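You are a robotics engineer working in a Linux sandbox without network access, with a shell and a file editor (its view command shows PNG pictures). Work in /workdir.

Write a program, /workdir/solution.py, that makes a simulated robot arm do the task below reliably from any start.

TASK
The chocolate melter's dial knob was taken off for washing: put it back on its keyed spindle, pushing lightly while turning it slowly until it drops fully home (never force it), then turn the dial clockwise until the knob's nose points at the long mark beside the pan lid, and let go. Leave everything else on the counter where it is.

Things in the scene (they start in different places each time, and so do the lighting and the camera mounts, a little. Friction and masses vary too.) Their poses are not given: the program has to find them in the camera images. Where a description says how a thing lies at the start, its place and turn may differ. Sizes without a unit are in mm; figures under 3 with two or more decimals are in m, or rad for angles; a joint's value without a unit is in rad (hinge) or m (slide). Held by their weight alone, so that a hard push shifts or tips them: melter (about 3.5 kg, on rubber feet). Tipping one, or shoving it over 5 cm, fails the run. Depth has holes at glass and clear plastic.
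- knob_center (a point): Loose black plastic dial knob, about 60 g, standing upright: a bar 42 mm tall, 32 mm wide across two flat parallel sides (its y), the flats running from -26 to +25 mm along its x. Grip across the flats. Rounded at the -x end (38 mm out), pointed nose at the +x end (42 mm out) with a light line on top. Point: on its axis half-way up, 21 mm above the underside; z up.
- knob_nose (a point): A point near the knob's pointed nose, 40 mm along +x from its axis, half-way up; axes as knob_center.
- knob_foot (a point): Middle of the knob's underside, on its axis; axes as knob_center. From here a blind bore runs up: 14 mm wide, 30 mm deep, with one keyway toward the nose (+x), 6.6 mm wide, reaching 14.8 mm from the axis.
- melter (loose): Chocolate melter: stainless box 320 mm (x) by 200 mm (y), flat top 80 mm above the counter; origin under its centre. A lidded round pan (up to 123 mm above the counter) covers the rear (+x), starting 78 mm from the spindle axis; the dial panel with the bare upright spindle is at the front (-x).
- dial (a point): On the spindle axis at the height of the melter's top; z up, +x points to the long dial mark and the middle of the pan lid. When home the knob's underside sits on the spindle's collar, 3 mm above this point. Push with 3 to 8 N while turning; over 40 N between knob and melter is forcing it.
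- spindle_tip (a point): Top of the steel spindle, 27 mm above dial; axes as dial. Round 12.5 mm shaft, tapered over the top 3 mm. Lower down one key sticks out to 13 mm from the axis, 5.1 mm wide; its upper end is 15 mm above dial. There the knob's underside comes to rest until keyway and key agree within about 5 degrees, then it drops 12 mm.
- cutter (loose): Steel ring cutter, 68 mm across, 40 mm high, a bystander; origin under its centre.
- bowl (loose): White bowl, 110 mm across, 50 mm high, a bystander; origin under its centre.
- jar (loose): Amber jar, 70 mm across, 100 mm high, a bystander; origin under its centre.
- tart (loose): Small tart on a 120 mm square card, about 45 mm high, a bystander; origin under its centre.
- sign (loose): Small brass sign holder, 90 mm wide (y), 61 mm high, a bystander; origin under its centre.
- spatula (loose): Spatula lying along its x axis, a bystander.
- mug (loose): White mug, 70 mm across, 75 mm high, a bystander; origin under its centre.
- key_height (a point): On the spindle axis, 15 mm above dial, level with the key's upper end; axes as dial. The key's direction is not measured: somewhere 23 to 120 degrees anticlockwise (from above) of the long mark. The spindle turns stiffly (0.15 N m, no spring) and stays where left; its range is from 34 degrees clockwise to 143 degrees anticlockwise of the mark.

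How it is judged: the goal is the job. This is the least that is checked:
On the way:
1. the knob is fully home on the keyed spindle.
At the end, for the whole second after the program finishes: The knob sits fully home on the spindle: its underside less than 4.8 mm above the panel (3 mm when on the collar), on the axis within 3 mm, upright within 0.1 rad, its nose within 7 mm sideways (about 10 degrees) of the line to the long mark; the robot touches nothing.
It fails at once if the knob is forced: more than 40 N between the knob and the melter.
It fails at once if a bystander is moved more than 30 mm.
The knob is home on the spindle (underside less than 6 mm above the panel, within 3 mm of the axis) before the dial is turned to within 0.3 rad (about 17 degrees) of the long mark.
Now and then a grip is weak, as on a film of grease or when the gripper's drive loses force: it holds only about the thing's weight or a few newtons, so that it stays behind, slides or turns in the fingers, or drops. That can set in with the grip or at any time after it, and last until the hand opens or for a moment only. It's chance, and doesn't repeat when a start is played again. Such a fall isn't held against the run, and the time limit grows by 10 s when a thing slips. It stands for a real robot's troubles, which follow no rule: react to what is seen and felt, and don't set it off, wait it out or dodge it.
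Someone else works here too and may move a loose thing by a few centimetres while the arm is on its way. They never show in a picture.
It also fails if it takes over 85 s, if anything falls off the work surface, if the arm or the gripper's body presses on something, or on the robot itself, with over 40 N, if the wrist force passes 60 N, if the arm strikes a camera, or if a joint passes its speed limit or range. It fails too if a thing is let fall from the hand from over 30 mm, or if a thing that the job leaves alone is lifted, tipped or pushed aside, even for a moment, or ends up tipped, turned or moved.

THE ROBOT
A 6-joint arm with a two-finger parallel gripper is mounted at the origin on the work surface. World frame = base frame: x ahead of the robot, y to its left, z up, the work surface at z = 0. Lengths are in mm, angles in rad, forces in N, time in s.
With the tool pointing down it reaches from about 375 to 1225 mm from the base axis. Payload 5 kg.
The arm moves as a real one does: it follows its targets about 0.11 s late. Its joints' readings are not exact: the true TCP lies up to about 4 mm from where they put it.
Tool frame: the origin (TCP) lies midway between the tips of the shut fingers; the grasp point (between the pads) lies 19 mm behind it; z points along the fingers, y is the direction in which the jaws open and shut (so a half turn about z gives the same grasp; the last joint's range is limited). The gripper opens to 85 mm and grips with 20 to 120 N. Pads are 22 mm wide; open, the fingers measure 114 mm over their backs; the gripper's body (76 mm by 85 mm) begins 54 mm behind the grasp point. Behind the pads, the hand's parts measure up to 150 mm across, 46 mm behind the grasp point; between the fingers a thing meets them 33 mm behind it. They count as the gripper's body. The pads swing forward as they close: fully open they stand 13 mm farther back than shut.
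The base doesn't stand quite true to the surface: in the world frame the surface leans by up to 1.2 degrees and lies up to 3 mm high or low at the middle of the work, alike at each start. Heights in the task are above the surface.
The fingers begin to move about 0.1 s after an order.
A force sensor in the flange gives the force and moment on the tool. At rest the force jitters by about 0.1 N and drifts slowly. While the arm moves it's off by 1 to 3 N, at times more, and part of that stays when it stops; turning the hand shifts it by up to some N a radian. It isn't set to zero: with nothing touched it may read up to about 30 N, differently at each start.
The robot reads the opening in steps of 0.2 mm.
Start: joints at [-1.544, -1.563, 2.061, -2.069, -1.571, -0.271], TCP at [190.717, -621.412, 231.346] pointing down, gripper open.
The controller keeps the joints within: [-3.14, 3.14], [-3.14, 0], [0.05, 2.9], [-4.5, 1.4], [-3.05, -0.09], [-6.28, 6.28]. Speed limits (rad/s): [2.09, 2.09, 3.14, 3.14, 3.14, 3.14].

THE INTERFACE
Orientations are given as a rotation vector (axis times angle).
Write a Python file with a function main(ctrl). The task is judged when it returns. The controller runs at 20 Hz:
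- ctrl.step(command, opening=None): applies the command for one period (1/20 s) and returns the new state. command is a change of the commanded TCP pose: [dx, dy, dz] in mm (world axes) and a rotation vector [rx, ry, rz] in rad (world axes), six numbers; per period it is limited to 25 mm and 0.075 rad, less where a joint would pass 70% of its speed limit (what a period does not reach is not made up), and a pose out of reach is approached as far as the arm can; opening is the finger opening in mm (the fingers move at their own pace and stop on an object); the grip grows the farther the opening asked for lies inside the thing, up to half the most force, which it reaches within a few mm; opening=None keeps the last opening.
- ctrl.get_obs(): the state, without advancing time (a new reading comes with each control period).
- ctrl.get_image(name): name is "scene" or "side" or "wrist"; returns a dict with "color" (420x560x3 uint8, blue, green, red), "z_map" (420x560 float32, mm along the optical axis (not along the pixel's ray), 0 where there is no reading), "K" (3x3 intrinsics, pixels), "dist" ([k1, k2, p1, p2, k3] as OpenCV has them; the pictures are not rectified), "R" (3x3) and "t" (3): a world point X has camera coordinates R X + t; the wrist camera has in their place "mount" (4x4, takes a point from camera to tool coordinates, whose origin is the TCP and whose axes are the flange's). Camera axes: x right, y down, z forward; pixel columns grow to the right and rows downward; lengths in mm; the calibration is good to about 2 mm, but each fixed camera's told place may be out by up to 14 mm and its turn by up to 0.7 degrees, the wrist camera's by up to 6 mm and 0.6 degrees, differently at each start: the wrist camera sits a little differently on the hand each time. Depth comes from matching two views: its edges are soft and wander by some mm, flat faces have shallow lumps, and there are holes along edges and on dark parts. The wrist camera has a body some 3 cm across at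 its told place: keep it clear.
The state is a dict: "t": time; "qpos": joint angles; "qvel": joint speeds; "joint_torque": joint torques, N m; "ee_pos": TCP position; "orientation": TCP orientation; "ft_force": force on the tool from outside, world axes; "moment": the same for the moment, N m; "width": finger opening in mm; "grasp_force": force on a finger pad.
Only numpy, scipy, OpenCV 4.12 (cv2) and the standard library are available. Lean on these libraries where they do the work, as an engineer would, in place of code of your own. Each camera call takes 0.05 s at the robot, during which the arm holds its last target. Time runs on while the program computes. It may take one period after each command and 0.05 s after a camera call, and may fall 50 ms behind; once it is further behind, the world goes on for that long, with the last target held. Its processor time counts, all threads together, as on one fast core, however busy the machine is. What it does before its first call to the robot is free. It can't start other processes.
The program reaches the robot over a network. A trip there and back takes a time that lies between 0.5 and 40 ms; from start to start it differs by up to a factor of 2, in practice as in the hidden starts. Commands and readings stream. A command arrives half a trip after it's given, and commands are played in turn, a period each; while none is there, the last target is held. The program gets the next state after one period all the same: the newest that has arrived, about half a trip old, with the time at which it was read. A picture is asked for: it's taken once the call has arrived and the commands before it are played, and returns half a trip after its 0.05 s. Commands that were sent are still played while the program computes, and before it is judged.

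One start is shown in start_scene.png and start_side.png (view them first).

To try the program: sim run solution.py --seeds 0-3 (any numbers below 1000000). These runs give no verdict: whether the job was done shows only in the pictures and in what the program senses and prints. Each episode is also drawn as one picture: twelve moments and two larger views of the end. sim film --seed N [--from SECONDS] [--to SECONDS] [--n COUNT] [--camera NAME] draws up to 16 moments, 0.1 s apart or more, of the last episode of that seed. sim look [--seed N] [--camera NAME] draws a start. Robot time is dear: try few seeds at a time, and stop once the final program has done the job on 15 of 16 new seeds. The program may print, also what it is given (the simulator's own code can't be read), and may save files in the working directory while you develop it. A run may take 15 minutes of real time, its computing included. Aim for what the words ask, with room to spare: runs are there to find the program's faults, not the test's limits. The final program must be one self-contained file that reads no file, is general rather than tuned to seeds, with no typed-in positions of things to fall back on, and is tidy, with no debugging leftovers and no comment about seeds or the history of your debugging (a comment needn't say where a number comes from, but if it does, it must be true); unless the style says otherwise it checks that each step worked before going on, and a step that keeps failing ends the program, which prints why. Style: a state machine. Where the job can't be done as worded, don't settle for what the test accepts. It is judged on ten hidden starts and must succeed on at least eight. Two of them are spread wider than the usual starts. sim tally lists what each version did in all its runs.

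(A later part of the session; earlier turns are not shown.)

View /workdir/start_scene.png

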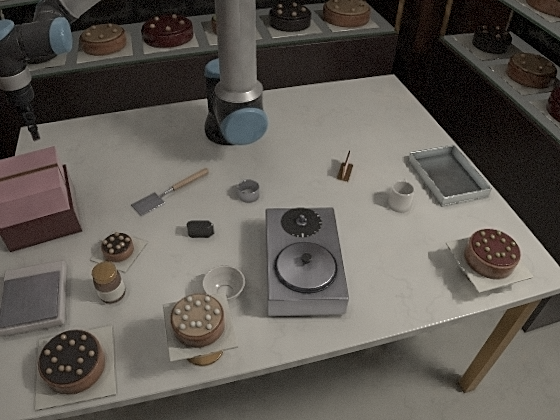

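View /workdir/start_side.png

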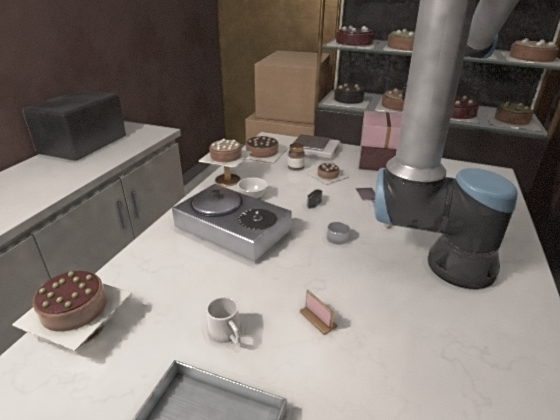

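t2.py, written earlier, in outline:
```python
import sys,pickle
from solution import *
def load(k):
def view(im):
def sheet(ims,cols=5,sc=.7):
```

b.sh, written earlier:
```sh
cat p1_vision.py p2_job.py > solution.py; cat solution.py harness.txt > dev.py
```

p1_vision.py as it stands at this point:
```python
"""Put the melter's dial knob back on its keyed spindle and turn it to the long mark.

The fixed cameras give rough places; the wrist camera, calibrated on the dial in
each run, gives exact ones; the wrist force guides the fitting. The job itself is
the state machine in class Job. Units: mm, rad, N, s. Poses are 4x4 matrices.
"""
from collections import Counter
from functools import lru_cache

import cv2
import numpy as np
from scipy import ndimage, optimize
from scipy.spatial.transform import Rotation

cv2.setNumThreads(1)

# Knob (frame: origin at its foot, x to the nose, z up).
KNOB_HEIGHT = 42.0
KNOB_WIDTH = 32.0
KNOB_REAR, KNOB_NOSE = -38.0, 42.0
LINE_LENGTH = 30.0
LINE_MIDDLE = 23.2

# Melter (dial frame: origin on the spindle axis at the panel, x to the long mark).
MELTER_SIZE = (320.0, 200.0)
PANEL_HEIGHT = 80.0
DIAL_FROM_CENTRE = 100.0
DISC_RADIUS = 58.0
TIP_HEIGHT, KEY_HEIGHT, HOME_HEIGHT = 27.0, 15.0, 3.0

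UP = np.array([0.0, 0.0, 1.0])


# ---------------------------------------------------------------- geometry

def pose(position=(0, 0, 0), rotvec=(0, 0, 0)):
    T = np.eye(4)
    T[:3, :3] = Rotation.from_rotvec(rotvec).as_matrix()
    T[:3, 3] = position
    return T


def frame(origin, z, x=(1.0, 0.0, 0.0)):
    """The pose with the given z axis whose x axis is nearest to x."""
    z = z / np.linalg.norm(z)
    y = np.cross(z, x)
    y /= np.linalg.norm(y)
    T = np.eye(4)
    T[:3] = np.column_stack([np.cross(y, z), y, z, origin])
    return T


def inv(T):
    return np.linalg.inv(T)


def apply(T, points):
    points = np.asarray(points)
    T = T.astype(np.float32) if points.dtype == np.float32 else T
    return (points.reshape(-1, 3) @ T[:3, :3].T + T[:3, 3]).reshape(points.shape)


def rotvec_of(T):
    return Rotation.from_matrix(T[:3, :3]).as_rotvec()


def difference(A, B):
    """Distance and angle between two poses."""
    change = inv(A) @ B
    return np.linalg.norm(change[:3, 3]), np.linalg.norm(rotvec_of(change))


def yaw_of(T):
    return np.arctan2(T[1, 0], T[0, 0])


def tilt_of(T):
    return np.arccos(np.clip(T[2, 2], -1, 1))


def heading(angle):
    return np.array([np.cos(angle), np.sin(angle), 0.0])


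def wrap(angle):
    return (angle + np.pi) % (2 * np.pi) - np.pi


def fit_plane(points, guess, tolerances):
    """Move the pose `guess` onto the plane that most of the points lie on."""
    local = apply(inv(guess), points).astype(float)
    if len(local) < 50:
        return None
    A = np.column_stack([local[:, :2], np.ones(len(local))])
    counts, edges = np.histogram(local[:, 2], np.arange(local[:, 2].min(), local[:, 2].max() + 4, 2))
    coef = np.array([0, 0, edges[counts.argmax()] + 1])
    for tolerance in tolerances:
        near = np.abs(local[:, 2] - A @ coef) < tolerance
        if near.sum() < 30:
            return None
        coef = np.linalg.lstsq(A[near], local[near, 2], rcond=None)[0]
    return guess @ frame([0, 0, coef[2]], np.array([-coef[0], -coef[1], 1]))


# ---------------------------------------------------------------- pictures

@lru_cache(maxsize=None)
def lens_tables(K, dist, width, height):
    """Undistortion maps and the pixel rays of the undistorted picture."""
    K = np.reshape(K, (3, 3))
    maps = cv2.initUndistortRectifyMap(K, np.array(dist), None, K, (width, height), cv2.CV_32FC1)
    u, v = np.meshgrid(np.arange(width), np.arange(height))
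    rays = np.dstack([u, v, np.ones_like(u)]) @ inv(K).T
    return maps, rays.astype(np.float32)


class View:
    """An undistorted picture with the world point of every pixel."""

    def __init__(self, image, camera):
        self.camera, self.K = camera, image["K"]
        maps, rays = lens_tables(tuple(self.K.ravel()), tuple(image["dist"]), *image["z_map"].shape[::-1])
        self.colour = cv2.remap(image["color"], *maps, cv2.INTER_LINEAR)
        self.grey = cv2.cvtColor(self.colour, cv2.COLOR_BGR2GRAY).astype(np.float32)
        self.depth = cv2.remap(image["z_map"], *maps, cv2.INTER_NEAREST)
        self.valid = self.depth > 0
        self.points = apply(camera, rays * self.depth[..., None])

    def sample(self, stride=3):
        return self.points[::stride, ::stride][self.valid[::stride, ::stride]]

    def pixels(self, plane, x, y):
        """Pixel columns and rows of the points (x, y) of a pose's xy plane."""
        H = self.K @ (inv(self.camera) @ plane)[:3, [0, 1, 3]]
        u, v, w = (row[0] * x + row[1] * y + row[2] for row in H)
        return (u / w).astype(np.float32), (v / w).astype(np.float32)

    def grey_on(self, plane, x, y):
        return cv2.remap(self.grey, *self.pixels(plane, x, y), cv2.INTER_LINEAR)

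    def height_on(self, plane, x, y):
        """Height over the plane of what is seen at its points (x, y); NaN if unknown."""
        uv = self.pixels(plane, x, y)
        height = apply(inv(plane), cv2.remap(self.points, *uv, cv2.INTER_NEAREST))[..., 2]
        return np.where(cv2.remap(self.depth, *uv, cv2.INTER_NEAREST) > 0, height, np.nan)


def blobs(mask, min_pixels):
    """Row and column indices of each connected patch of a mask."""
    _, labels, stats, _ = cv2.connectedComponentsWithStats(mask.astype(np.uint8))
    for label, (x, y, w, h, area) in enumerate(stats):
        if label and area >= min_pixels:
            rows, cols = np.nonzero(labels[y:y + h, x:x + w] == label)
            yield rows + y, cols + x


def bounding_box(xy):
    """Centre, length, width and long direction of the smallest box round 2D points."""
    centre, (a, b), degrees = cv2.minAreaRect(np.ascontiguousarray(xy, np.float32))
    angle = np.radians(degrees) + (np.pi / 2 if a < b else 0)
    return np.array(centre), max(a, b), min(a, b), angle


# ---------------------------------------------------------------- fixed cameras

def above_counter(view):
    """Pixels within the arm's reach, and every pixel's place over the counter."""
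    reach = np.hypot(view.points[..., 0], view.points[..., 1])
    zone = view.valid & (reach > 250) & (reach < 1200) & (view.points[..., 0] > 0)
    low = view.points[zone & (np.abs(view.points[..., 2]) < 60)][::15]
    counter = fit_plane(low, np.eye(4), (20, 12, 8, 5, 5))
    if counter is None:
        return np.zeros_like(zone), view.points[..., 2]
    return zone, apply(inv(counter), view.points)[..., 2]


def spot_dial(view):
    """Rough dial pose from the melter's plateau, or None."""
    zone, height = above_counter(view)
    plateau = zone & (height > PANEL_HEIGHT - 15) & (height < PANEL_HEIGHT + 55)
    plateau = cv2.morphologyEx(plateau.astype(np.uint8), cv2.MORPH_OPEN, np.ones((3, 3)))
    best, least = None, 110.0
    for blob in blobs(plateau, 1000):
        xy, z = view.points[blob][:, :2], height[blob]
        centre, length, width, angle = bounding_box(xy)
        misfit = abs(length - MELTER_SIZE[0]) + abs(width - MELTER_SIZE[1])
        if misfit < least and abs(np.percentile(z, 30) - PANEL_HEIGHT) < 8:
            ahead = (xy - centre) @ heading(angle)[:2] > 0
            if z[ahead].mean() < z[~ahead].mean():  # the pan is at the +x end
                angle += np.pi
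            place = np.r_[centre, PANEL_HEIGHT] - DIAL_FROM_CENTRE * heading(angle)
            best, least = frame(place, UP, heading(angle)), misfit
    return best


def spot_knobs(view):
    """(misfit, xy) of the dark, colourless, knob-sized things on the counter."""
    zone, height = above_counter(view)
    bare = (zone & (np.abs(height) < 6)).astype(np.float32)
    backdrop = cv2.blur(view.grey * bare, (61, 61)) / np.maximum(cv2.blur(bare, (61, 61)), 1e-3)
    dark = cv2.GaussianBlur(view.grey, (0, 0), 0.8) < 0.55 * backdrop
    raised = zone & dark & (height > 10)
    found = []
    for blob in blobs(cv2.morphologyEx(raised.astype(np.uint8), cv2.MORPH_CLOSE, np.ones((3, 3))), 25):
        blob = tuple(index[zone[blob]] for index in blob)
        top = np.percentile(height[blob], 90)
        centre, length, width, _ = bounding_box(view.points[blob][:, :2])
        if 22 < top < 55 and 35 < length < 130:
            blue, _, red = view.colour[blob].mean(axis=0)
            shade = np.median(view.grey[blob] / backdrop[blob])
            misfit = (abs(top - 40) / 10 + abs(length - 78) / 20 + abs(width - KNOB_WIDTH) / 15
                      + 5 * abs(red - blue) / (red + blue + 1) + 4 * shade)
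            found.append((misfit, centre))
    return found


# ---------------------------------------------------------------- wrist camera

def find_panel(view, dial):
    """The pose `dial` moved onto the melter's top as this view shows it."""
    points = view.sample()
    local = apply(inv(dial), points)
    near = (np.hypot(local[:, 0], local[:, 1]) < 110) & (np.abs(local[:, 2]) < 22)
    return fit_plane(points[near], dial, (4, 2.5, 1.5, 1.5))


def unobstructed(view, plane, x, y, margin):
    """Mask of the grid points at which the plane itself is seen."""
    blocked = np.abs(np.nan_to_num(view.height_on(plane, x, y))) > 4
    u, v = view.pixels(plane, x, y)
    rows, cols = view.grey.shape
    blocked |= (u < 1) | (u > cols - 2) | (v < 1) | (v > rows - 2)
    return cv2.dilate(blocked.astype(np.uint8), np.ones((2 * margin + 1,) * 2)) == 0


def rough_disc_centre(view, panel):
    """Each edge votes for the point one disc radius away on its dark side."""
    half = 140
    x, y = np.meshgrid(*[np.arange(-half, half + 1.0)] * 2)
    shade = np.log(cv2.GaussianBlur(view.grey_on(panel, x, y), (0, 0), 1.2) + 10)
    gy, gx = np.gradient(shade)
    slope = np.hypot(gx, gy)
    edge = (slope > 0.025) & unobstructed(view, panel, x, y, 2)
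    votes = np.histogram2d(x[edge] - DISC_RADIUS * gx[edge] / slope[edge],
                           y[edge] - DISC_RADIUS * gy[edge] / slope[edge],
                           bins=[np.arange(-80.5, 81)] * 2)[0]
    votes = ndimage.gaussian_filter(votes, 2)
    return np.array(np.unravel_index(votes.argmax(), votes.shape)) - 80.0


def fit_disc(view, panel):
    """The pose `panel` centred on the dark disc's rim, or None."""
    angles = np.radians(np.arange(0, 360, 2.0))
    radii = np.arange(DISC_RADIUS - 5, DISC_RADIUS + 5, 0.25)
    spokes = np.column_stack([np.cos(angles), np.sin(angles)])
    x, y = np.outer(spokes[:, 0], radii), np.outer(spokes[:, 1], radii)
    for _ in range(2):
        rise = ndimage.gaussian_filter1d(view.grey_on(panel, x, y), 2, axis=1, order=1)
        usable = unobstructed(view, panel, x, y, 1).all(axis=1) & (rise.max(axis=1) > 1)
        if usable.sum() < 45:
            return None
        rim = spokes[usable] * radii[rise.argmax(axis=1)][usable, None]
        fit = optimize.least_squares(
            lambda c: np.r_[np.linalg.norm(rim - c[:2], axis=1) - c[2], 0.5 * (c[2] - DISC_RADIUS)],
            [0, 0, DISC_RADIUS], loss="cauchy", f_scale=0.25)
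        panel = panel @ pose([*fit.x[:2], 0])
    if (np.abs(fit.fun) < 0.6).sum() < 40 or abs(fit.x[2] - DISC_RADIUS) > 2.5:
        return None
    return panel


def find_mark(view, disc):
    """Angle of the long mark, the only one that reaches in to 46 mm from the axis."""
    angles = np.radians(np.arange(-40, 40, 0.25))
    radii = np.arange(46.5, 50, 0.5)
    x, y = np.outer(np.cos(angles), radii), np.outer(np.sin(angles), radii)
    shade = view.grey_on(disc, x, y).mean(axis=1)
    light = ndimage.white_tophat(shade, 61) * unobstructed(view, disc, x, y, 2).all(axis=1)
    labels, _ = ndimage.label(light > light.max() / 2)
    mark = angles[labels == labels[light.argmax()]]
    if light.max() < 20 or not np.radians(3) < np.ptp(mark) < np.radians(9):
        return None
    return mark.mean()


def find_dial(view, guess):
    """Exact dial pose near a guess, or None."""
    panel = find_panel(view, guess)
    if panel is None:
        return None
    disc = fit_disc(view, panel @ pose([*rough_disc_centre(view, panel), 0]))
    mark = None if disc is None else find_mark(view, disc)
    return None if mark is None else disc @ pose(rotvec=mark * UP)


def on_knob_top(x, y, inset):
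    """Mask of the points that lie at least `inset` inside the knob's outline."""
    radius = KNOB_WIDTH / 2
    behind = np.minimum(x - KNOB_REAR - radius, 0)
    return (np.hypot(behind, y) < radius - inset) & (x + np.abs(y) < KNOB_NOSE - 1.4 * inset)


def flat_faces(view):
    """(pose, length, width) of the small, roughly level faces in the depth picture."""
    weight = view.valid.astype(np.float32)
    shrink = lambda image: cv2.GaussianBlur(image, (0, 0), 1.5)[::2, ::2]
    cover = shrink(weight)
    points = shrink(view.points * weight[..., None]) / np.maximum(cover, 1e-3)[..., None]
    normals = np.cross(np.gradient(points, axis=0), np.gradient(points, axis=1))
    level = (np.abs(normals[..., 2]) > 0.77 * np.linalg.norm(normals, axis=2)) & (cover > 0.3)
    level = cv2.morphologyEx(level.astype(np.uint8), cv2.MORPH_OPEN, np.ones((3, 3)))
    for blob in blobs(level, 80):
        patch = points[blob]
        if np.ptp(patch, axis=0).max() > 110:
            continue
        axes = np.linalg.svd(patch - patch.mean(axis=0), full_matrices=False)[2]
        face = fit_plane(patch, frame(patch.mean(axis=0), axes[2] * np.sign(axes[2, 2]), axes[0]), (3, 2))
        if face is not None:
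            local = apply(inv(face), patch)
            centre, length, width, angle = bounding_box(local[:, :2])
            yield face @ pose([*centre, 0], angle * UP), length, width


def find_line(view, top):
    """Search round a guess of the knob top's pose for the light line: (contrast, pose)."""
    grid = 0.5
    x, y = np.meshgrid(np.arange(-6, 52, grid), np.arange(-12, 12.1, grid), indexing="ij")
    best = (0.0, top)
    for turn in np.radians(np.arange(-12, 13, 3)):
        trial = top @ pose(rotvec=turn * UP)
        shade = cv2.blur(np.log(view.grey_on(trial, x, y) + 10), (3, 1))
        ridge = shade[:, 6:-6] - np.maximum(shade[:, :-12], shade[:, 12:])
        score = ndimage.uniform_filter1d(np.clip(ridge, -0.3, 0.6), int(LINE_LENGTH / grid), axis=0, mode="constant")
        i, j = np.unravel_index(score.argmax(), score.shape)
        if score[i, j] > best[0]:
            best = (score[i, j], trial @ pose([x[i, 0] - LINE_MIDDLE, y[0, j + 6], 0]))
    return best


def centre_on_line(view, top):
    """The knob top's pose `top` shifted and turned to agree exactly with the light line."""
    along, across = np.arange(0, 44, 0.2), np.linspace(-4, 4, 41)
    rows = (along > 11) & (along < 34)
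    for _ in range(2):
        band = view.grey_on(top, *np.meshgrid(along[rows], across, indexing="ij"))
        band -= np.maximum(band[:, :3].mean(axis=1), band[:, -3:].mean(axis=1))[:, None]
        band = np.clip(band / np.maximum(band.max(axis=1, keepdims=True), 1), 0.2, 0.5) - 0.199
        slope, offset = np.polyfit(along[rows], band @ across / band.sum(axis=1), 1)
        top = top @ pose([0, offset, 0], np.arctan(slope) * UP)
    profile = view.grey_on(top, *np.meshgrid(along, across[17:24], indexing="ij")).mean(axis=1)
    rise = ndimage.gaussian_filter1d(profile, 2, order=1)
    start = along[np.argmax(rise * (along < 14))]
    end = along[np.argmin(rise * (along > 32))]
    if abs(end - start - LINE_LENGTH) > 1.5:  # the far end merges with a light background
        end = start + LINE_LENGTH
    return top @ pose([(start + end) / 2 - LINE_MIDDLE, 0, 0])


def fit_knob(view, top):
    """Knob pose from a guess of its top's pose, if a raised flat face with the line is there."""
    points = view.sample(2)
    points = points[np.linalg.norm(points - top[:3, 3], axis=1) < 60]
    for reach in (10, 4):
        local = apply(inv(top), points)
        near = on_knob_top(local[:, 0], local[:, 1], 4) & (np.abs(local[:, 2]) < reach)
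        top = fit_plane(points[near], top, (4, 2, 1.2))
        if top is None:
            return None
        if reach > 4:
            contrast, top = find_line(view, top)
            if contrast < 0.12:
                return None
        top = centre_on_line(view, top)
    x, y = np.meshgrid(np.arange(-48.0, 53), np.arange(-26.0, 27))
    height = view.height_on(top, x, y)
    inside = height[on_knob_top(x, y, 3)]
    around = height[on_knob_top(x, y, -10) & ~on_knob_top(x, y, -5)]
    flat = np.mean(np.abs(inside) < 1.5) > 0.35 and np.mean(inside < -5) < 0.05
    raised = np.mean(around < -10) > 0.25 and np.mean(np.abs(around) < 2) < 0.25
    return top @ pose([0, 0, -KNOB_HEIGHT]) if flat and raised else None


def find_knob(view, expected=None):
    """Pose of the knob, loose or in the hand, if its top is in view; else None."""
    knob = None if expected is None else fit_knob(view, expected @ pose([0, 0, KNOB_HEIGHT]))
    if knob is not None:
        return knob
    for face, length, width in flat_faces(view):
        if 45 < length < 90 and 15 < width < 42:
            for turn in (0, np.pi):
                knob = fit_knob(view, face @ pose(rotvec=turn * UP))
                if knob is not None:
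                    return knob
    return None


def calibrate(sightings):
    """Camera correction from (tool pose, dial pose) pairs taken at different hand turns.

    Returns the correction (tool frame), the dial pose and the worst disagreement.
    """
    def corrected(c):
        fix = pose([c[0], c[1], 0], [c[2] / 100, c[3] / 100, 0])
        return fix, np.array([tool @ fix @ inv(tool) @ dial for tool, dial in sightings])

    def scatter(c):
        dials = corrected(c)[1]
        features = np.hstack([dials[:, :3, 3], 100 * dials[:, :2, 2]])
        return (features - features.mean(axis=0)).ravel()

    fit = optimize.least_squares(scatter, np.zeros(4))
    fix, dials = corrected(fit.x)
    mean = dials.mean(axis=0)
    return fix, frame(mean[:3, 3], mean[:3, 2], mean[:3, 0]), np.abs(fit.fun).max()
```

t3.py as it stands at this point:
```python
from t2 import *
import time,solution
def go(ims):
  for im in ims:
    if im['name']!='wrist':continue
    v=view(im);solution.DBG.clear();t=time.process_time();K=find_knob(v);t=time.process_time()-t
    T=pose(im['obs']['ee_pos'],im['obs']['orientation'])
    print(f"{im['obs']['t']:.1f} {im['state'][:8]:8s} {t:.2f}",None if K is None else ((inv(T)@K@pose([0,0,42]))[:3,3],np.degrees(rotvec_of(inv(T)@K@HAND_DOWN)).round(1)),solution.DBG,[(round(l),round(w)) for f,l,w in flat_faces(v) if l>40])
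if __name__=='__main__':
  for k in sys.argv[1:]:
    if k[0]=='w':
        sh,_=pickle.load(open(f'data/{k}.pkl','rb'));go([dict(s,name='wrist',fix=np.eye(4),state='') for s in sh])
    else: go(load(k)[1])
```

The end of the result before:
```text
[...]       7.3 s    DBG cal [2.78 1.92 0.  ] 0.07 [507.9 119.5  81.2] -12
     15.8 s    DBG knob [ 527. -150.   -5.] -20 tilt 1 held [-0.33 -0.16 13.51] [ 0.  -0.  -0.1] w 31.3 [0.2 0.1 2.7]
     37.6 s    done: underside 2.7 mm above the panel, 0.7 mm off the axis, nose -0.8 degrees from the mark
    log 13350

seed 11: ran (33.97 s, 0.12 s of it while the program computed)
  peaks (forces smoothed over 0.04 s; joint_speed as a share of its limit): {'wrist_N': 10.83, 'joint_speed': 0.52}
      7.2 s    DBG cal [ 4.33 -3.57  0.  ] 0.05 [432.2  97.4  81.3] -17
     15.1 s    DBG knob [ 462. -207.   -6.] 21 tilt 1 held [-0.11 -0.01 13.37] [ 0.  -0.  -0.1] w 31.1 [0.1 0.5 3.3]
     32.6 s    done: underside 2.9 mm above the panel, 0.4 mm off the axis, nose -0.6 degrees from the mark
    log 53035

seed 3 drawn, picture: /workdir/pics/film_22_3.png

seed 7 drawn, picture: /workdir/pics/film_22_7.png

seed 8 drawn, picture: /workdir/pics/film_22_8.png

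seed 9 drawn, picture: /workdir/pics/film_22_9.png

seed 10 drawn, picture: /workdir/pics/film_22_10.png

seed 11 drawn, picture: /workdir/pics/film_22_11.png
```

```bash
cd /workdir; sed -n '/^seed 8: /,/^seed 9: /p' last.txt | tail -22; python3 t2.py 59008 30 50; python3 -c "
from t2 import *
log,ims=load(59008);trace(log,38,43.2,5)
for k in (67314,90135,59008,99739,13350,53035):
    log,ims=load(k)
    f=np.array([ex[1][2] for (st,ex),(s2,e2) in zip(log,log[1:]) if ex[0]=='seat' and len(e2)>1 and ex[2][1]>14 and e2[3][2]-ex[3][2]>.01])
    g=np.array([ex[1] for (st,ex) in log if ex[0]=='turn'])
    print(k,np.percentile(f,[0,5,50,95,100]),np.percentile(g[:,2],[0,5,50,95,100]),np.hypot(*g[:,:2].T).max())
"
```

View /workdir/pics/film_22_8.png

View /workdir/pics/a.png

```text
     14.3 s  approach
     14.9 s  grasp
     17.6 s    DBG knob [ 535. -151.   -2.] -179 tilt 1 held [-0.16 -0.04 13.36] [-0.   0.   0.1] w 31.1 [-0.  -0.1  3. ]
     17.6 s  lift
     18.2 s    DBG held [-0.08 -0.03 13.36] change 0.08 0.0 ondial [  24.7 -307.4  -67.1] 172.3 f [ 0.4  0.5 -1.7] g 60
     19.5 s    DBG held [-0.08 -0.04 13.38] change 0.01 0.0 ondial [  24.3 -305.3   60.1] 172.2 f [ 0.3  0.3 -1. ] g 60
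     19.5 s  carry
     23.0 s  align
     23.0 s    DBG held [-0.38  0.7  13.38] change 0.79 0.8 ondial [ 0.  -0.8 55.1] 14.6 f [-0.3 -0.4 -0.5] g 60
     23.6 s    DBG held [-0.27  0.65 13.37] change 0.12 0.2 ondial [-0.1  0.  39. ] 13.8 f [-0.2 -0.2 -0.8] g 60
     24.0 s  mount
     28.3 s    DBG held [-0.28  0.64 13.31] change 0.06 0.0 ondial [ 0.3 -0.1 14.8] 14.0 f [-1.3  0.7  4.8] g 61
     28.3 s  seat
     38.3 s    DBG held [-0.44 -0.23 13.37] change 0.89 0.1 ondial [-0.8 -0.3  2.5] 102.5 f [-2.3  0.7  5.9] g 61
     38.3 s  turn
     43.1 s    DBG held [ 3.04  1.03 13.34] change 3.70 0.1 ondial [ 3.4 -0.5  2.8] -0.4 f [ 0.8 -0.6  6.1] g 61
     43.1 s    the knob turned in the fingers
     43.1 s  let_go
     44.3 s  inspect
     44.3 s    done: underside 2.8 mm above the panel, 0.4 mm off the axis, nose -0.1 degrees from the mark
    log 59008
seed 9: ran (47.76 s, 0.07 s of it while the program computed)
38.23 seat   w31.1 g61 [-1.9  0.7  5.4] [ 0.32 -0.09] h 2.84 cmd 2.62 a 102.2 mz 0.06
38.52 turn   w31.1 g61 [-2.2  0.4  5.5] [-0.79 -0.3 ] h 2.51 cmd 2.30 a 101.9 mz 0.10
38.77 turn   w31.1 g61 [-5.8  1.1  8.9] [-1.01 -0.25] h 2.50 cmd 2.40 a 97.6 mz 0.22
39.02 turn   w31.1 g61 [-2.2  2.5  4.7] [-1.14 -0.13] h 2.55 cmd 2.48 a 90.4 mz 0.19
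39.27 turn   w31.1 g61 [-2.9  3.5  4.3] [-1.15 -0.04] h 2.53 cmd 2.45 a 82.9 mz 0.17
39.52 turn   w31.1 g61 [-1.   3.9  4.1] [-1.17  0.09] h 2.54 cmd 2.43 a 75.4 mz 0.16
39.77 turn   w31.1 g61 [-2.2  5.2  4.6] [-1.16  0.21] h 2.53 cmd 2.39 a 67.9 mz 0.15
40.02 turn   w31.1 g61 [-0.   4.2  3.6] [-1.14  0.36] h 2.53 cmd 2.35 a 60.4 mz 0.14
40.27 turn   w31.1 g61 [-0.   4.2  5.5] [-1.09  0.48] h 2.52 cmd 2.30 a 52.9 mz 0.12
40.52 turn   w31.1 g61 [0.6 5.  4.4] [-1.03  0.6 ] h 2.51 cmd 2.26 a 45.4 mz 0.10
40.77 turn   w31.1 g61 [1.3 5.  4. ] [-0.96  0.71] h 2.51 cmd 2.21 a 37.9 mz 0.10
41.02 turn   w31.1 g61 [1.7 4.7 4.4] [-0.87  0.82] h 2.50 cmd 2.17 a 30.4 mz 0.09
41.27 turn   w31.1 g61 [2.2 4.1 3.4] [-0.77  0.91] h 2.50 cmd 2.13 a 22.9 mz 0.09
41.52 turn   w31.1 g61 [2.9 3.9 5.1] [-0.66  0.99] h 2.48 cmd 2.06 a 15.4 mz 0.07
41.77 turn   w31.1 g61 [2.5 3.6 4.4] [-0.55  1.06] h 2.48 cmd 2.03 a 7.9 mz 0.06
42.02 turn   w31.1 g61 [3.4 2.4 4.7] [-0.43  1.1 ] h 2.47 cmd 1.98 a 0.8 mz 0.07
42.27 turn   w31.1 g61 [2.4 2.4 5.8] [-0.34  1.13] h 2.46 cmd 1.94 a -2.8 mz 0.08
42.52 turn   w31.1 g61 [2.8 1.8 5.5] [-0.32  1.13] h 2.46 cmd 1.94 a -3.6 mz 0.04
42.77 turn   w31.1 g61 [2.  0.4 6.2] [-0.36  1.04] h 2.45 cmd 1.94 a -1.3 mz -0.08
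43.02 turn   w31.1 g61 [ 1.1 -0.3  6.1] [-0.41  0.99] h 2.46 cmd 1.98 a -0.2 mz -0.09
67314 [2.27 2.27 3.72 4.18 4.28] [2.04 2.56 4.77 8.29 9.71] 8.75697808315774
90135 [3.38 3.53 4.42 5.07 5.14] [ 1.79  2.66  4.63  8.62 11.04] 9.661127349547714
59008 [2.28 3.67 5.13 5.93 6.28] [ 3.13  3.93  4.75  7.07 10.43] 6.176571172554067
99739 [3.05 3.71 5.14 5.82 6.19] [ 2.1   3.05  4.42  8.98 12.29] 9.485928257424977
13350 [2.76 3.19 5.01 5.8  6.09] [ 0.18  2.22  4.4  10.2  12.62] 10.425391158899716
53035 [2.33 2.77 3.6  4.45 4.7 ] [1.85 2.78 5.16 7.26 8.73] 8.238647350600777
```

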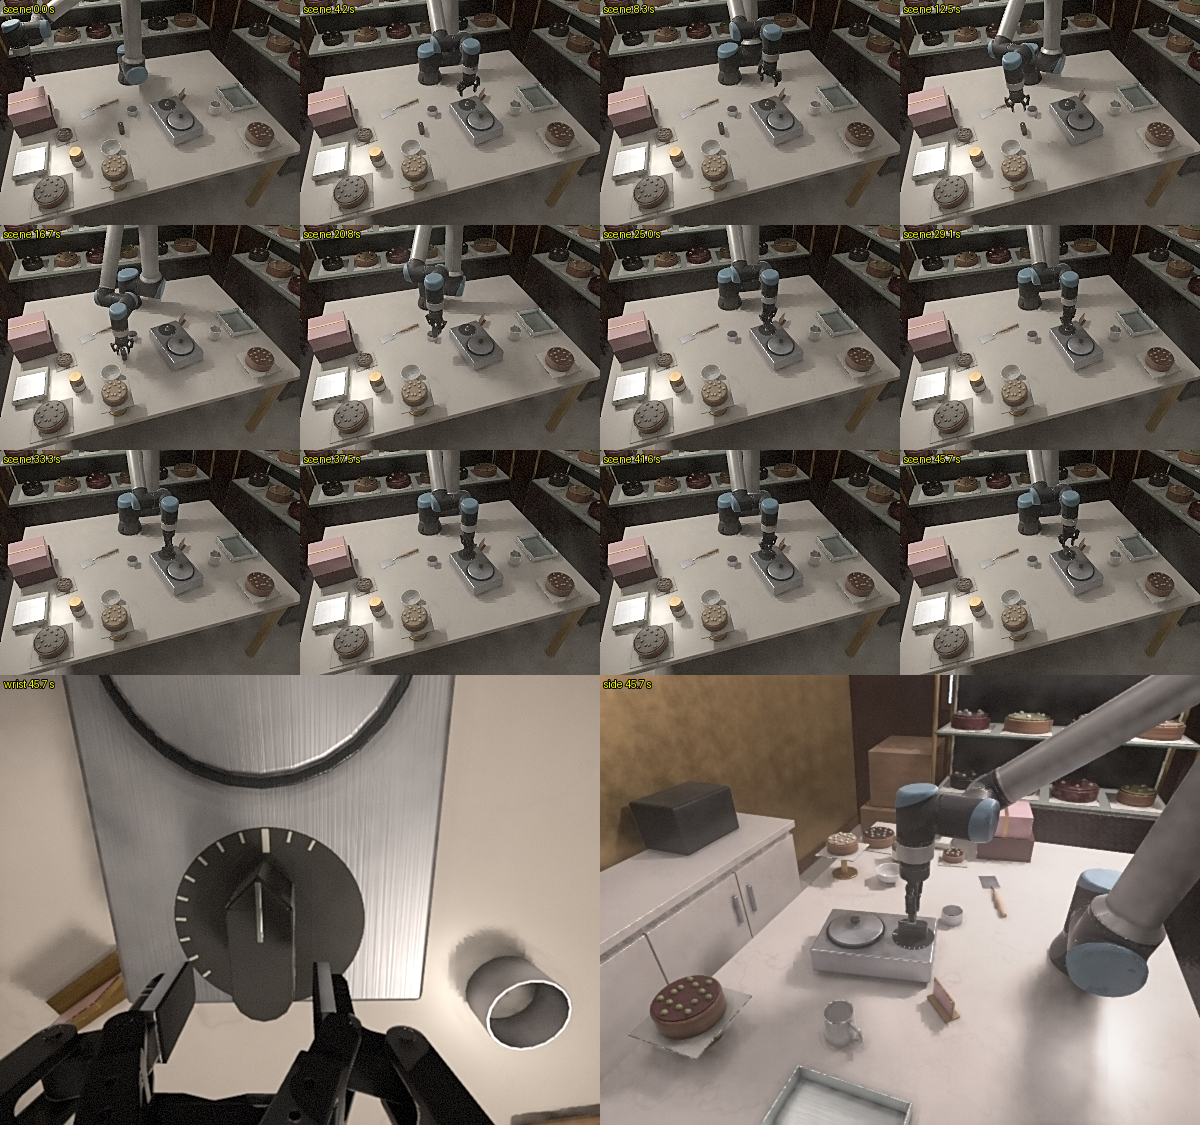

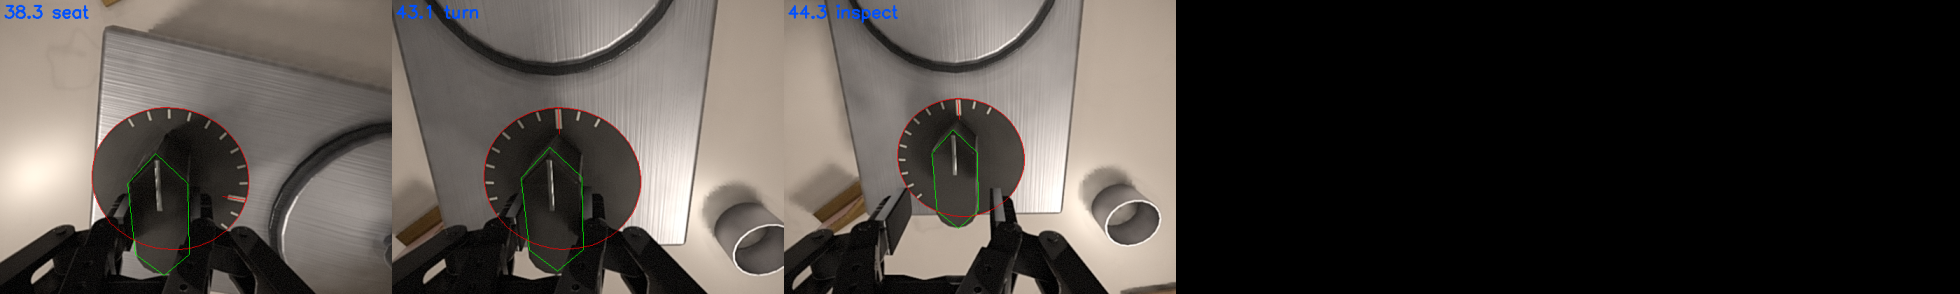

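```bash
cd /workdir; cat > t4.py <<'E'
from t2 import *
import glob
E=[];tiles=[]
for f in sorted(glob.glob('data/r_*.pkl')):
    log,ims=pickle.load(open(f,'rb'));ref=None
    for im in ims:
        if im['name']!='wrist' or im['state'] not in('grasp','lift','align','mount','seat','turn'):continue
        T=pose(im['obs']['ee_pos'],im['obs']['orientation']);v=view(im)
        K=find_knob(v,T@pose([0,0,13.4])@HAND_DOWN)
        if K is None: print(f,im['obs']['t'],'none');continue
        top=inv(T)@K@pose([0,0,42]);e=np.r_[top[:3,3],np.degrees(rotvec_of(top@HAND_DOWN))]
        if im['state']=='grasp':ref=e
        d=e-ref;d[1]=e[1];E.append(d)
        if abs(d[:2]).max()>.55 or abs(d[5])>.8:
            print(f,round(im['obs']['t'],1),im['state'],d)
            g=v.grey_on(T@pose([ref[0],0,e[2]])@HAND_DOWN,*np.meshgrid(np.arange(48,-5,-.15),np.arange(12,-12,-.15),indexing='ij'))
            tiles.append(np.clip(g*1.6,0,255).astype(np.uint8))
E=np.array(E);print(len(E),E.mean(0),E.std(0))
if tiles:cv2.imwrite('pics/a.png',np.hstack(tiles[:12]))
E
python3 t4.py
```

View /workdir/pics/a.png

```text
data/r_53035.pkl 31.4 turn [ 0.19  0.09 -0.02  0.03 -0.05  0.9 ]
data/r_59008.pkl 23.0 align [-0.2   0.7   0.02 -0.03 -0.03 -0.76]
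data/r_59008.pkl 23.6 align [-0.1   0.65  0.    0.03  0.08 -0.56]
data/r_59008.pkl 28.3 mount [-0.1   0.64 -0.05  0.06  0.   -0.52]
data/r_59008.pkl 43.1 turn [ 3.3   1.04 -0.02  0.21  0.01 -0.68]
data/r_76369.pkl 28.7 mount [-0.91 -0.22 -2.88  0.3   0.8   0.26]
data/r_76369.pkl 40.6 grasp [ 0.   -0.71  0.    0.    0.    0.  ]
data/r_76369.pkl 41.5 lift [ 0.   -0.73  0.01 -0.14  0.05  0.08]
data/r_76369.pkl 43.4 align [ 0.1  -0.73  0.02 -0.22  0.03  0.1 ]
data/r_76369.pkl 44.4 align [ 0.1  -0.74  0.03 -0.05  0.07  0.12]
data/r_76369.pkl 45.1 align [ 0.1  -0.72  0.01  0.02 -0.02  0.08]
data/r_76369.pkl 45.8 align [ 0.1  -0.73  0.03 -0.18  0.08  0.11]
data/r_76369.pkl 46.5 align [ 0.1  -0.73  0.01 -0.33 -0.01  0.12]
data/r_76369.pkl 47.2 align [ 0.1  -0.73  0.04 -0.28  0.06  0.1 ]
data/r_76369.pkl 47.9 align [ 0.1  -0.73  0.05 -0.   -0.01  0.09]
data/r_76369.pkl 48.6 align [ 0.1  -0.73  0.04 -0.24  0.02  0.08]
data/r_76369.pkl 49.3 align [ 0.1  -0.72  0.03 -0.07  0.11  0.09]
data/r_76369.pkl 50.0 align [ 0.1  -0.73  0.02 -0.08  0.04  0.11]
data/r_76369.pkl 50.8 align [ 0.1  -0.73  0.02 -0.08  0.04  0.11]
data/r_76369.pkl 51.5 align [ 0.1  -0.73  0.01 -0.39  0.01  0.09]
data/r_76369.pkl 52.2 align [ 0.1  -0.72  0.   -0.19  0.12  0.1 ]
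data/r_76369.pkl 52.9 align [ 0.1  -0.75  0.04 -0.3   0.17  0.15]
data/r_76369.pkl 53.6 align [ 0.9  -0.69  0.06 -0.42  0.03  0.  ]
data/r_76369.pkl 54.3 align [ 0.1  -0.73  0.05 -0.21  0.07  0.09]
121 [ 0.09 -0.18 -0.   -0.07  0.02  0.03] [0.34 0.31 0.39 0.18 0.12 0.24]
```

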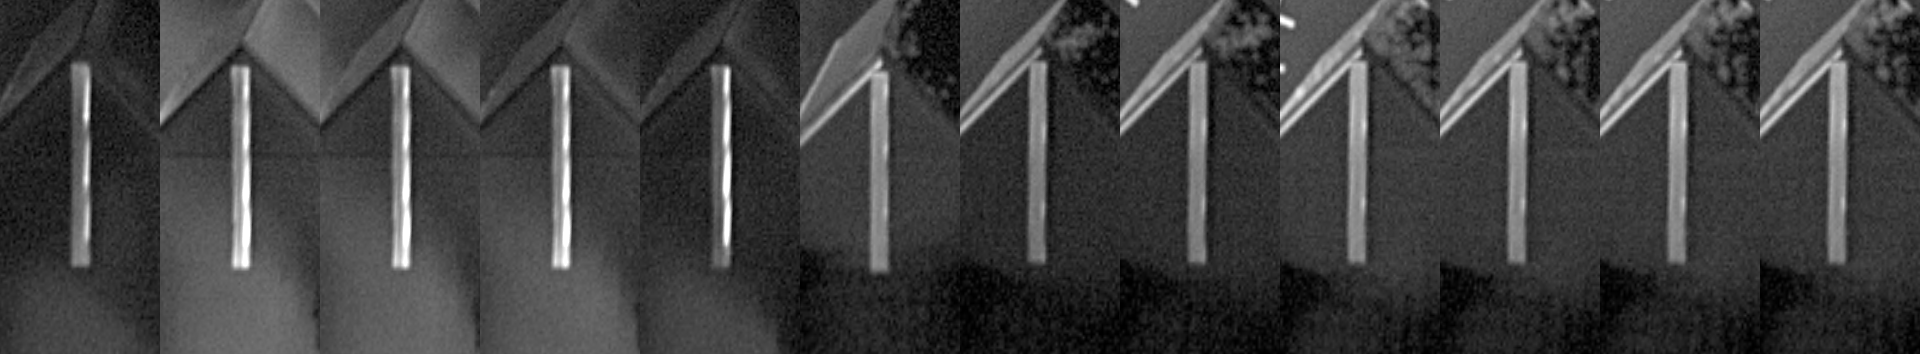

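```bash
cd /workdir; python3 - <<'E'
s=open('p1_vision.py').read()
a=s.index("def centre_on_line");b=s.index("def fit_knob")
s=s[:a]+'''def centre_on_line(view, top):
    """The knob top's pose `top` shifted and turned to agree exactly with the light line."""
    grid = 0.2
    along, across = np.arange(0, 46, grid), np.linspace(-4, 4, 41)
    rows = (along > 11) & (along < 34)
    for _ in range(2):
        shade = view.grey_on(top, *np.meshgrid(along, across, indexing="ij")) + 5
        beside = ndimage.median_filter(shade[:, [0, 1, -2, -1]], (25, 4)).mean(axis=1, keepdims=True)
        light = np.clip(shade / beside, 1.1, 1.6) - 1.099  # capped, so that glints count no more than paint
        slope, offset = np.polyfit(along[rows], light[rows] @ across / light[rows].sum(axis=1), 1)
        top = top @ pose([0, offset, 0], np.arctan(slope) * UP)
    rise = ndimage.gaussian_filter1d(light[:, 15:26].mean(axis=1), 3, order=1)
    span = round(LINE_LENGTH / grid)
    start = along[np.argmax(rise[:-span] - rise[span:])]
    return top @ pose([start + LINE_LENGTH / 2 - LINE_MIDDLE, 0, 0])


'''+s[b:]
open('p1_vision.py','w').write(s)
E
sh b.sh; python3 t4.py | grep -v '76369.pkl [45]'
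```

```text
data/r_59008.pkl 38.3 seat [-0.2   0.28  0.    0.09  0.12 -0.98]
data/r_66989.pkl 29.2 seat [-0.2  -0.73 -0.02 -0.51 -0.06  1.25]
data/r_66989.pkl 30.9 turn [ 0.32 -1.79  0.03 -0.31  0.05  3.37]
data/r_66989.pkl 36.1 turn [-0.36 -1.37  0.01  0.03  0.2   1.72]
data/r_66989.pkl 40.3 grasp [ 0.   -1.01  0.    0.    0.    0.  ]
data/r_66989.pkl 41.4 turn [ 0.44 -2.45 -0.    0.29  0.02  2.75]
data/r_66989.pkl 45.6 grasp [ 0.   -0.63  0.    0.    0.    0.  ]
data/r_66989.pkl 46.6 turn [ 0.51 -2.17 -0.03  0.11 -0.14  3.13]
data/r_76369.pkl 28.7 mount [-1.01 -0.37 -2.88  0.29  0.8   0.56]
data/r_84593.pkl 17.9 align [ 0.8  -0.    0.03 -0.08  0.11 -0.05]
data/r_87012.pkl 45.0 seat [ 0.26 -1.2  -0.    0.1   0.15  1.75]
data/r_99739.pkl 40.7 seat [ 0.6  -0.12 -0.02  0.06  0.08 -0.02]
121 [ 0.07 -0.28 -0.   -0.06  0.02  0.12] [0.22 0.43 0.39 0.18 0.12 0.58]
```

```bash
cd /workdir; python3 - <<'E'
s=open('p1_vision.py').read()
s=s.replace("beside = ndimage.median_filter(shade[:, [0, 1, -2, -1]], (25, 4)).mean(axis=1, keepdims=True)","beside = cv2.blur(shade, (3, 9))[:, [1, -2]].max(axis=1, keepdims=True)")
s=s.replace("np.clip(shade / beside, 1.1, 1.6) - 1.099","np.clip(shade / beside, 1.15, 1.6) - 1.149")
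s=s.replace("""    rise = ndimage.gaussian_filter1d(light[:, 15:26].mean(axis=1), 3, order=1)
""","""    profile = np.minimum(shade[:, 15:26], 1.8 * np.median(beside[rows])).mean(axis=1)
    rise = ndimage.gaussian_filter1d(profile, 3, order=1)
""")
open('p1_vision.py','w').write(s)
E
sh b.sh; python3 t4.py | grep -v '76369.pkl [45]'
```

View /workdir/pics/a.png

```text
data/r_2844.pkl 14.9 lift [ 1.   -0.1  -0.02 -0.29 -0.08 -0.02]
data/r_2844.pkl 31.3 align [ 0.62 -0.31 -0.03 -0.03  0.04  0.21]
data/r_2844.pkl 31.8 align [ 0.62 -0.23 -0.04  0.07  0.04  0.09]
data/r_2844.pkl 36.2 mount [ 0.61 -0.24 -0.04 -0.01  0.06  0.07]
data/r_53035.pkl 24.2 mount [ 0.6   0.15 -0.03  0.06 -0.    0.08]
data/r_53035.pkl 31.4 turn [ 0.59  0.16 -0.02 -0.   -0.06  0.05]
data/r_66989.pkl 41.4 turn [ 0.4  -0.58 -0.01  0.42 -0.02  0.33]
data/r_76369.pkl 28.7 mount [-1.01 -0.26 -2.89  0.31  0.81  0.32]
data/r_84593.pkl 33.2 seat [ 0.89 -0.12 -0.01 -0.06  0.06  0.28]
data/r_84593.pkl 37.1 turn [ 1.2  -0.16  0.   -0.29  0.1   0.  ]
121 [ 0.14 -0.2  -0.   -0.06  0.02  0.02] [0.26 0.26 0.39 0.18 0.12 0.16]
```

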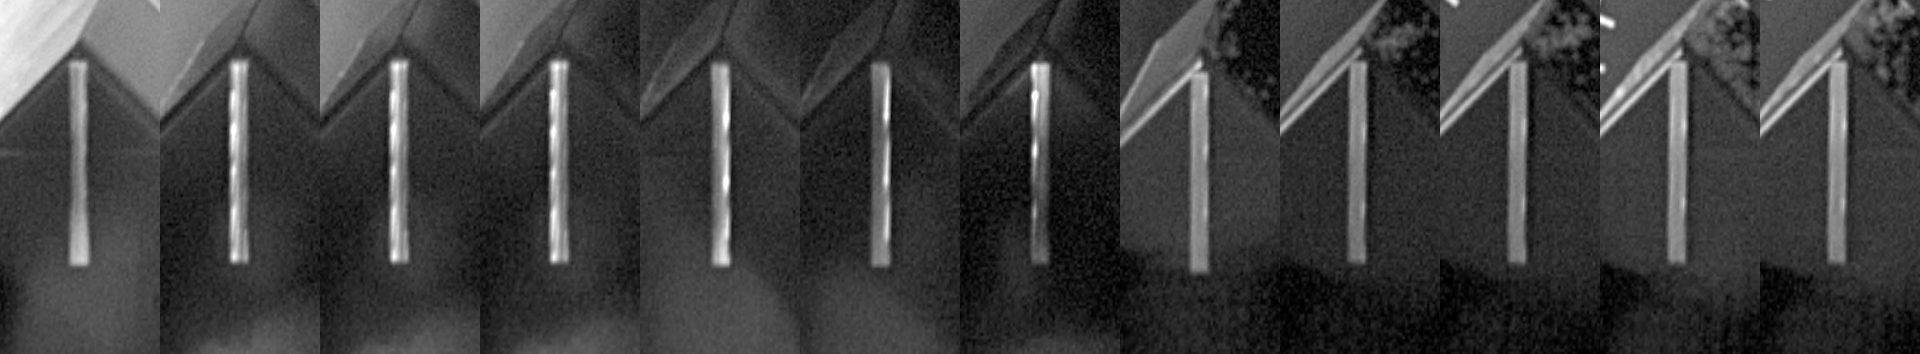

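```bash
cd /workdir; python3 - <<'E'
s=open('p1_vision.py').read()
s=s.replace("""    profile = np.minimum(shade[:, 15:26], 1.8 * np.median(beside[rows])).mean(axis=1)
    rise = ndimage.gaussian_filter1d(profile, 3, order=1)
""","""    rise = ndimage.gaussian_filter1d(np.log(shade[:, 15:26] + 20).mean(axis=1), 3, order=1)
""")
open('p1_vision.py','w').write(s)
E
sh b.sh; python3 t4.py | grep -v '76369.pkl [45]'; python3 t3.py 59008 90135 w_87012 | cut -c1-90 | sed 's/array//g' 2>&1 | head -0; sed -i 's/solution.DBG.clear();//; s/solution.DBG,//' t3.py; python3 t3.py 59008 90135 | sed 's/array//g' | cut -c1-100
```

```text
data/r_66989.pkl 41.4 turn [-0.   -0.58 -0.02  0.4  -0.01  0.35]
data/r_76369.pkl 28.7 mount [-0.61 -0.26 -2.89  0.28  0.79  0.33]
121 [ 0.02 -0.2  -0.   -0.06  0.02  0.03] [0.17 0.26 0.39 0.18 0.12 0.16]
3.1 calibrat 0.09 None []
4.0 calibrat 0.09 None []
5.7 calibrat 0.26 None [(80, 16), (67, 40)]
7.3 calibrat 0.07 None [(43, 5)]
10.1 seek_kno 0.40 (([ -7.31, -11.76, 189.33]), ([  -0.9,    1.9, -126.8])) [(47, 17), (82, 31), (62
14.3 approach 0.21 (([-9.98, 12.91, 16.39]), ([ 0.6, -0.1,  0.1])) [(46, 27), (73, 26)]
14.9 approach 0.14 (([ 0.07,  0.19, 15.97]), ([-0.3,  0. ,  0.1])) [(41, 16), (72, 27)]
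17.6 grasp    0.17 (([ -0.01,  -0.09, -28.64]), ([-0.2,  0.3,  0.1])) [(77, 30)]
18.2 lift     0.16 (([  0.12,  -0.07, -28.64]), ([-0.3,  0.4,  0.1])) [(78, 29)]
19.5 lift     0.24 (([  0.06,  -0.05, -28.62]), ([-0.4,  0.3,  0.1])) [(51, 40), (78, 29)]
23.0 align    0.18 (([ -0.25,   0.31, -28.62]), ([-0.1,  0.2, -0.3])) [(76, 29)]
23.6 align    0.18 (([ -0.26,   0.3 , -28.64]), ([-0.1,  0.4, -0.2])) [(96, 14), (76, 30)]
28.3 mount    0.16 (([ -0.28,   0.3 , -28.69]), ([-0.1,  0.3, -0.2])) [(49, 7), (76, 30), (63, 15), 
38.3 seat     0.16 (([ -0.39,  -0.25, -28.64]), ([-0.1,  0.4,  0.1])) [(74, 30)]
43.1 turn     0.20 (([ -0.23,   0.36, -28.65]), ([-0. ,  0.4, -0.3])) [(80, 13), (80, 29), (72, 35)]
44.3 inspect  0.13 (([ 0.57,  1.49, 15.57]), ([ 0. ,  0.1, -0.5])) [(40, 6), (73, 27)]
3.1 calibrat 0.08 None [(113, 79)]
4.1 calibrat 0.07 None []
5.8 calibrat 0.08 None [(59, 9), (91, 49), (92, 11)]
7.5 calibrat 0.08 None [(42, 23)]
10.3 seek_kno 0.13 (([  4.67,  16.67, 190.43]), ([  0.8,  -0.6, 177.4])) [(66, 21), (75, 34), (72, 6
15.6 approach 0.14 (([-0.1 , -0.22, 17.36]), ([-0. , -0.1, -0.1])) [(76, 44), (73, 27)]
18.4 grasp    0.26 (([ -0.29,  -0.09, -28.29]), ([-0. ,  0.2, -0.1])) [(61, 15), (76, 29)]
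18.9 lift     0.35 (([ -0.31,  -0.1 , -28.29]), ([-0.1,  0.2, -0.1])) [(67, 18), (60, 20), (75, 29)]
20.3 lift     0.14 (([ -0.33,  -0.11, -28.3 ]), ([-0.3,  0.1, -0.1])) [(74, 72), (62, 11), (75, 29),
23.5 align    0.16 (([  0.12,  -0.12, -28.29]), ([-0.3,  0.2, -0.1])) [(75, 29), (41, 30)]
24.1 align    0.18 (([  0.11,  -0.12, -28.28]), ([-0.2,  0.2, -0.1])) [(77, 28)]
29.1 mount    0.18 (([  0.14,  -0.11, -28.33]), ([-0.2,  0.1, -0.1])) [(79, 14), (75, 29)]
35.2 seat     0.17 (([ -0.02,  -0.08, -28.31]), ([-0.1,  0.2, -0.1])) [(92, 17), (74, 29)]
38.2 turn     0.16 (([  0.07,  -0.08, -28.34]), ([-0.4,  0.2, -0.1])) [(102, 21), (75, 29)]
39.4 inspect  0.11 (([ 1.01,  0.76, 15.7 ]), ([ 0.1, -0.1,  0. ])) [(42, 5), (73, 27)]
Traceback (most recent call last):
  File "/workdir/t3.py", line 13, in <module>
    else: go(load(k)[1])
          ~~^^^^^^^^^^^^
  File "/workdir/t3.py", line 6, in go
    v=view(im);solution.DBG.clear();t=time.process_time();K=find_knob(v);t=time.process_time()-t
               ^^^^^^^^^^^^
AttributeError: module 'solution' has no attribute 'DBG'
```

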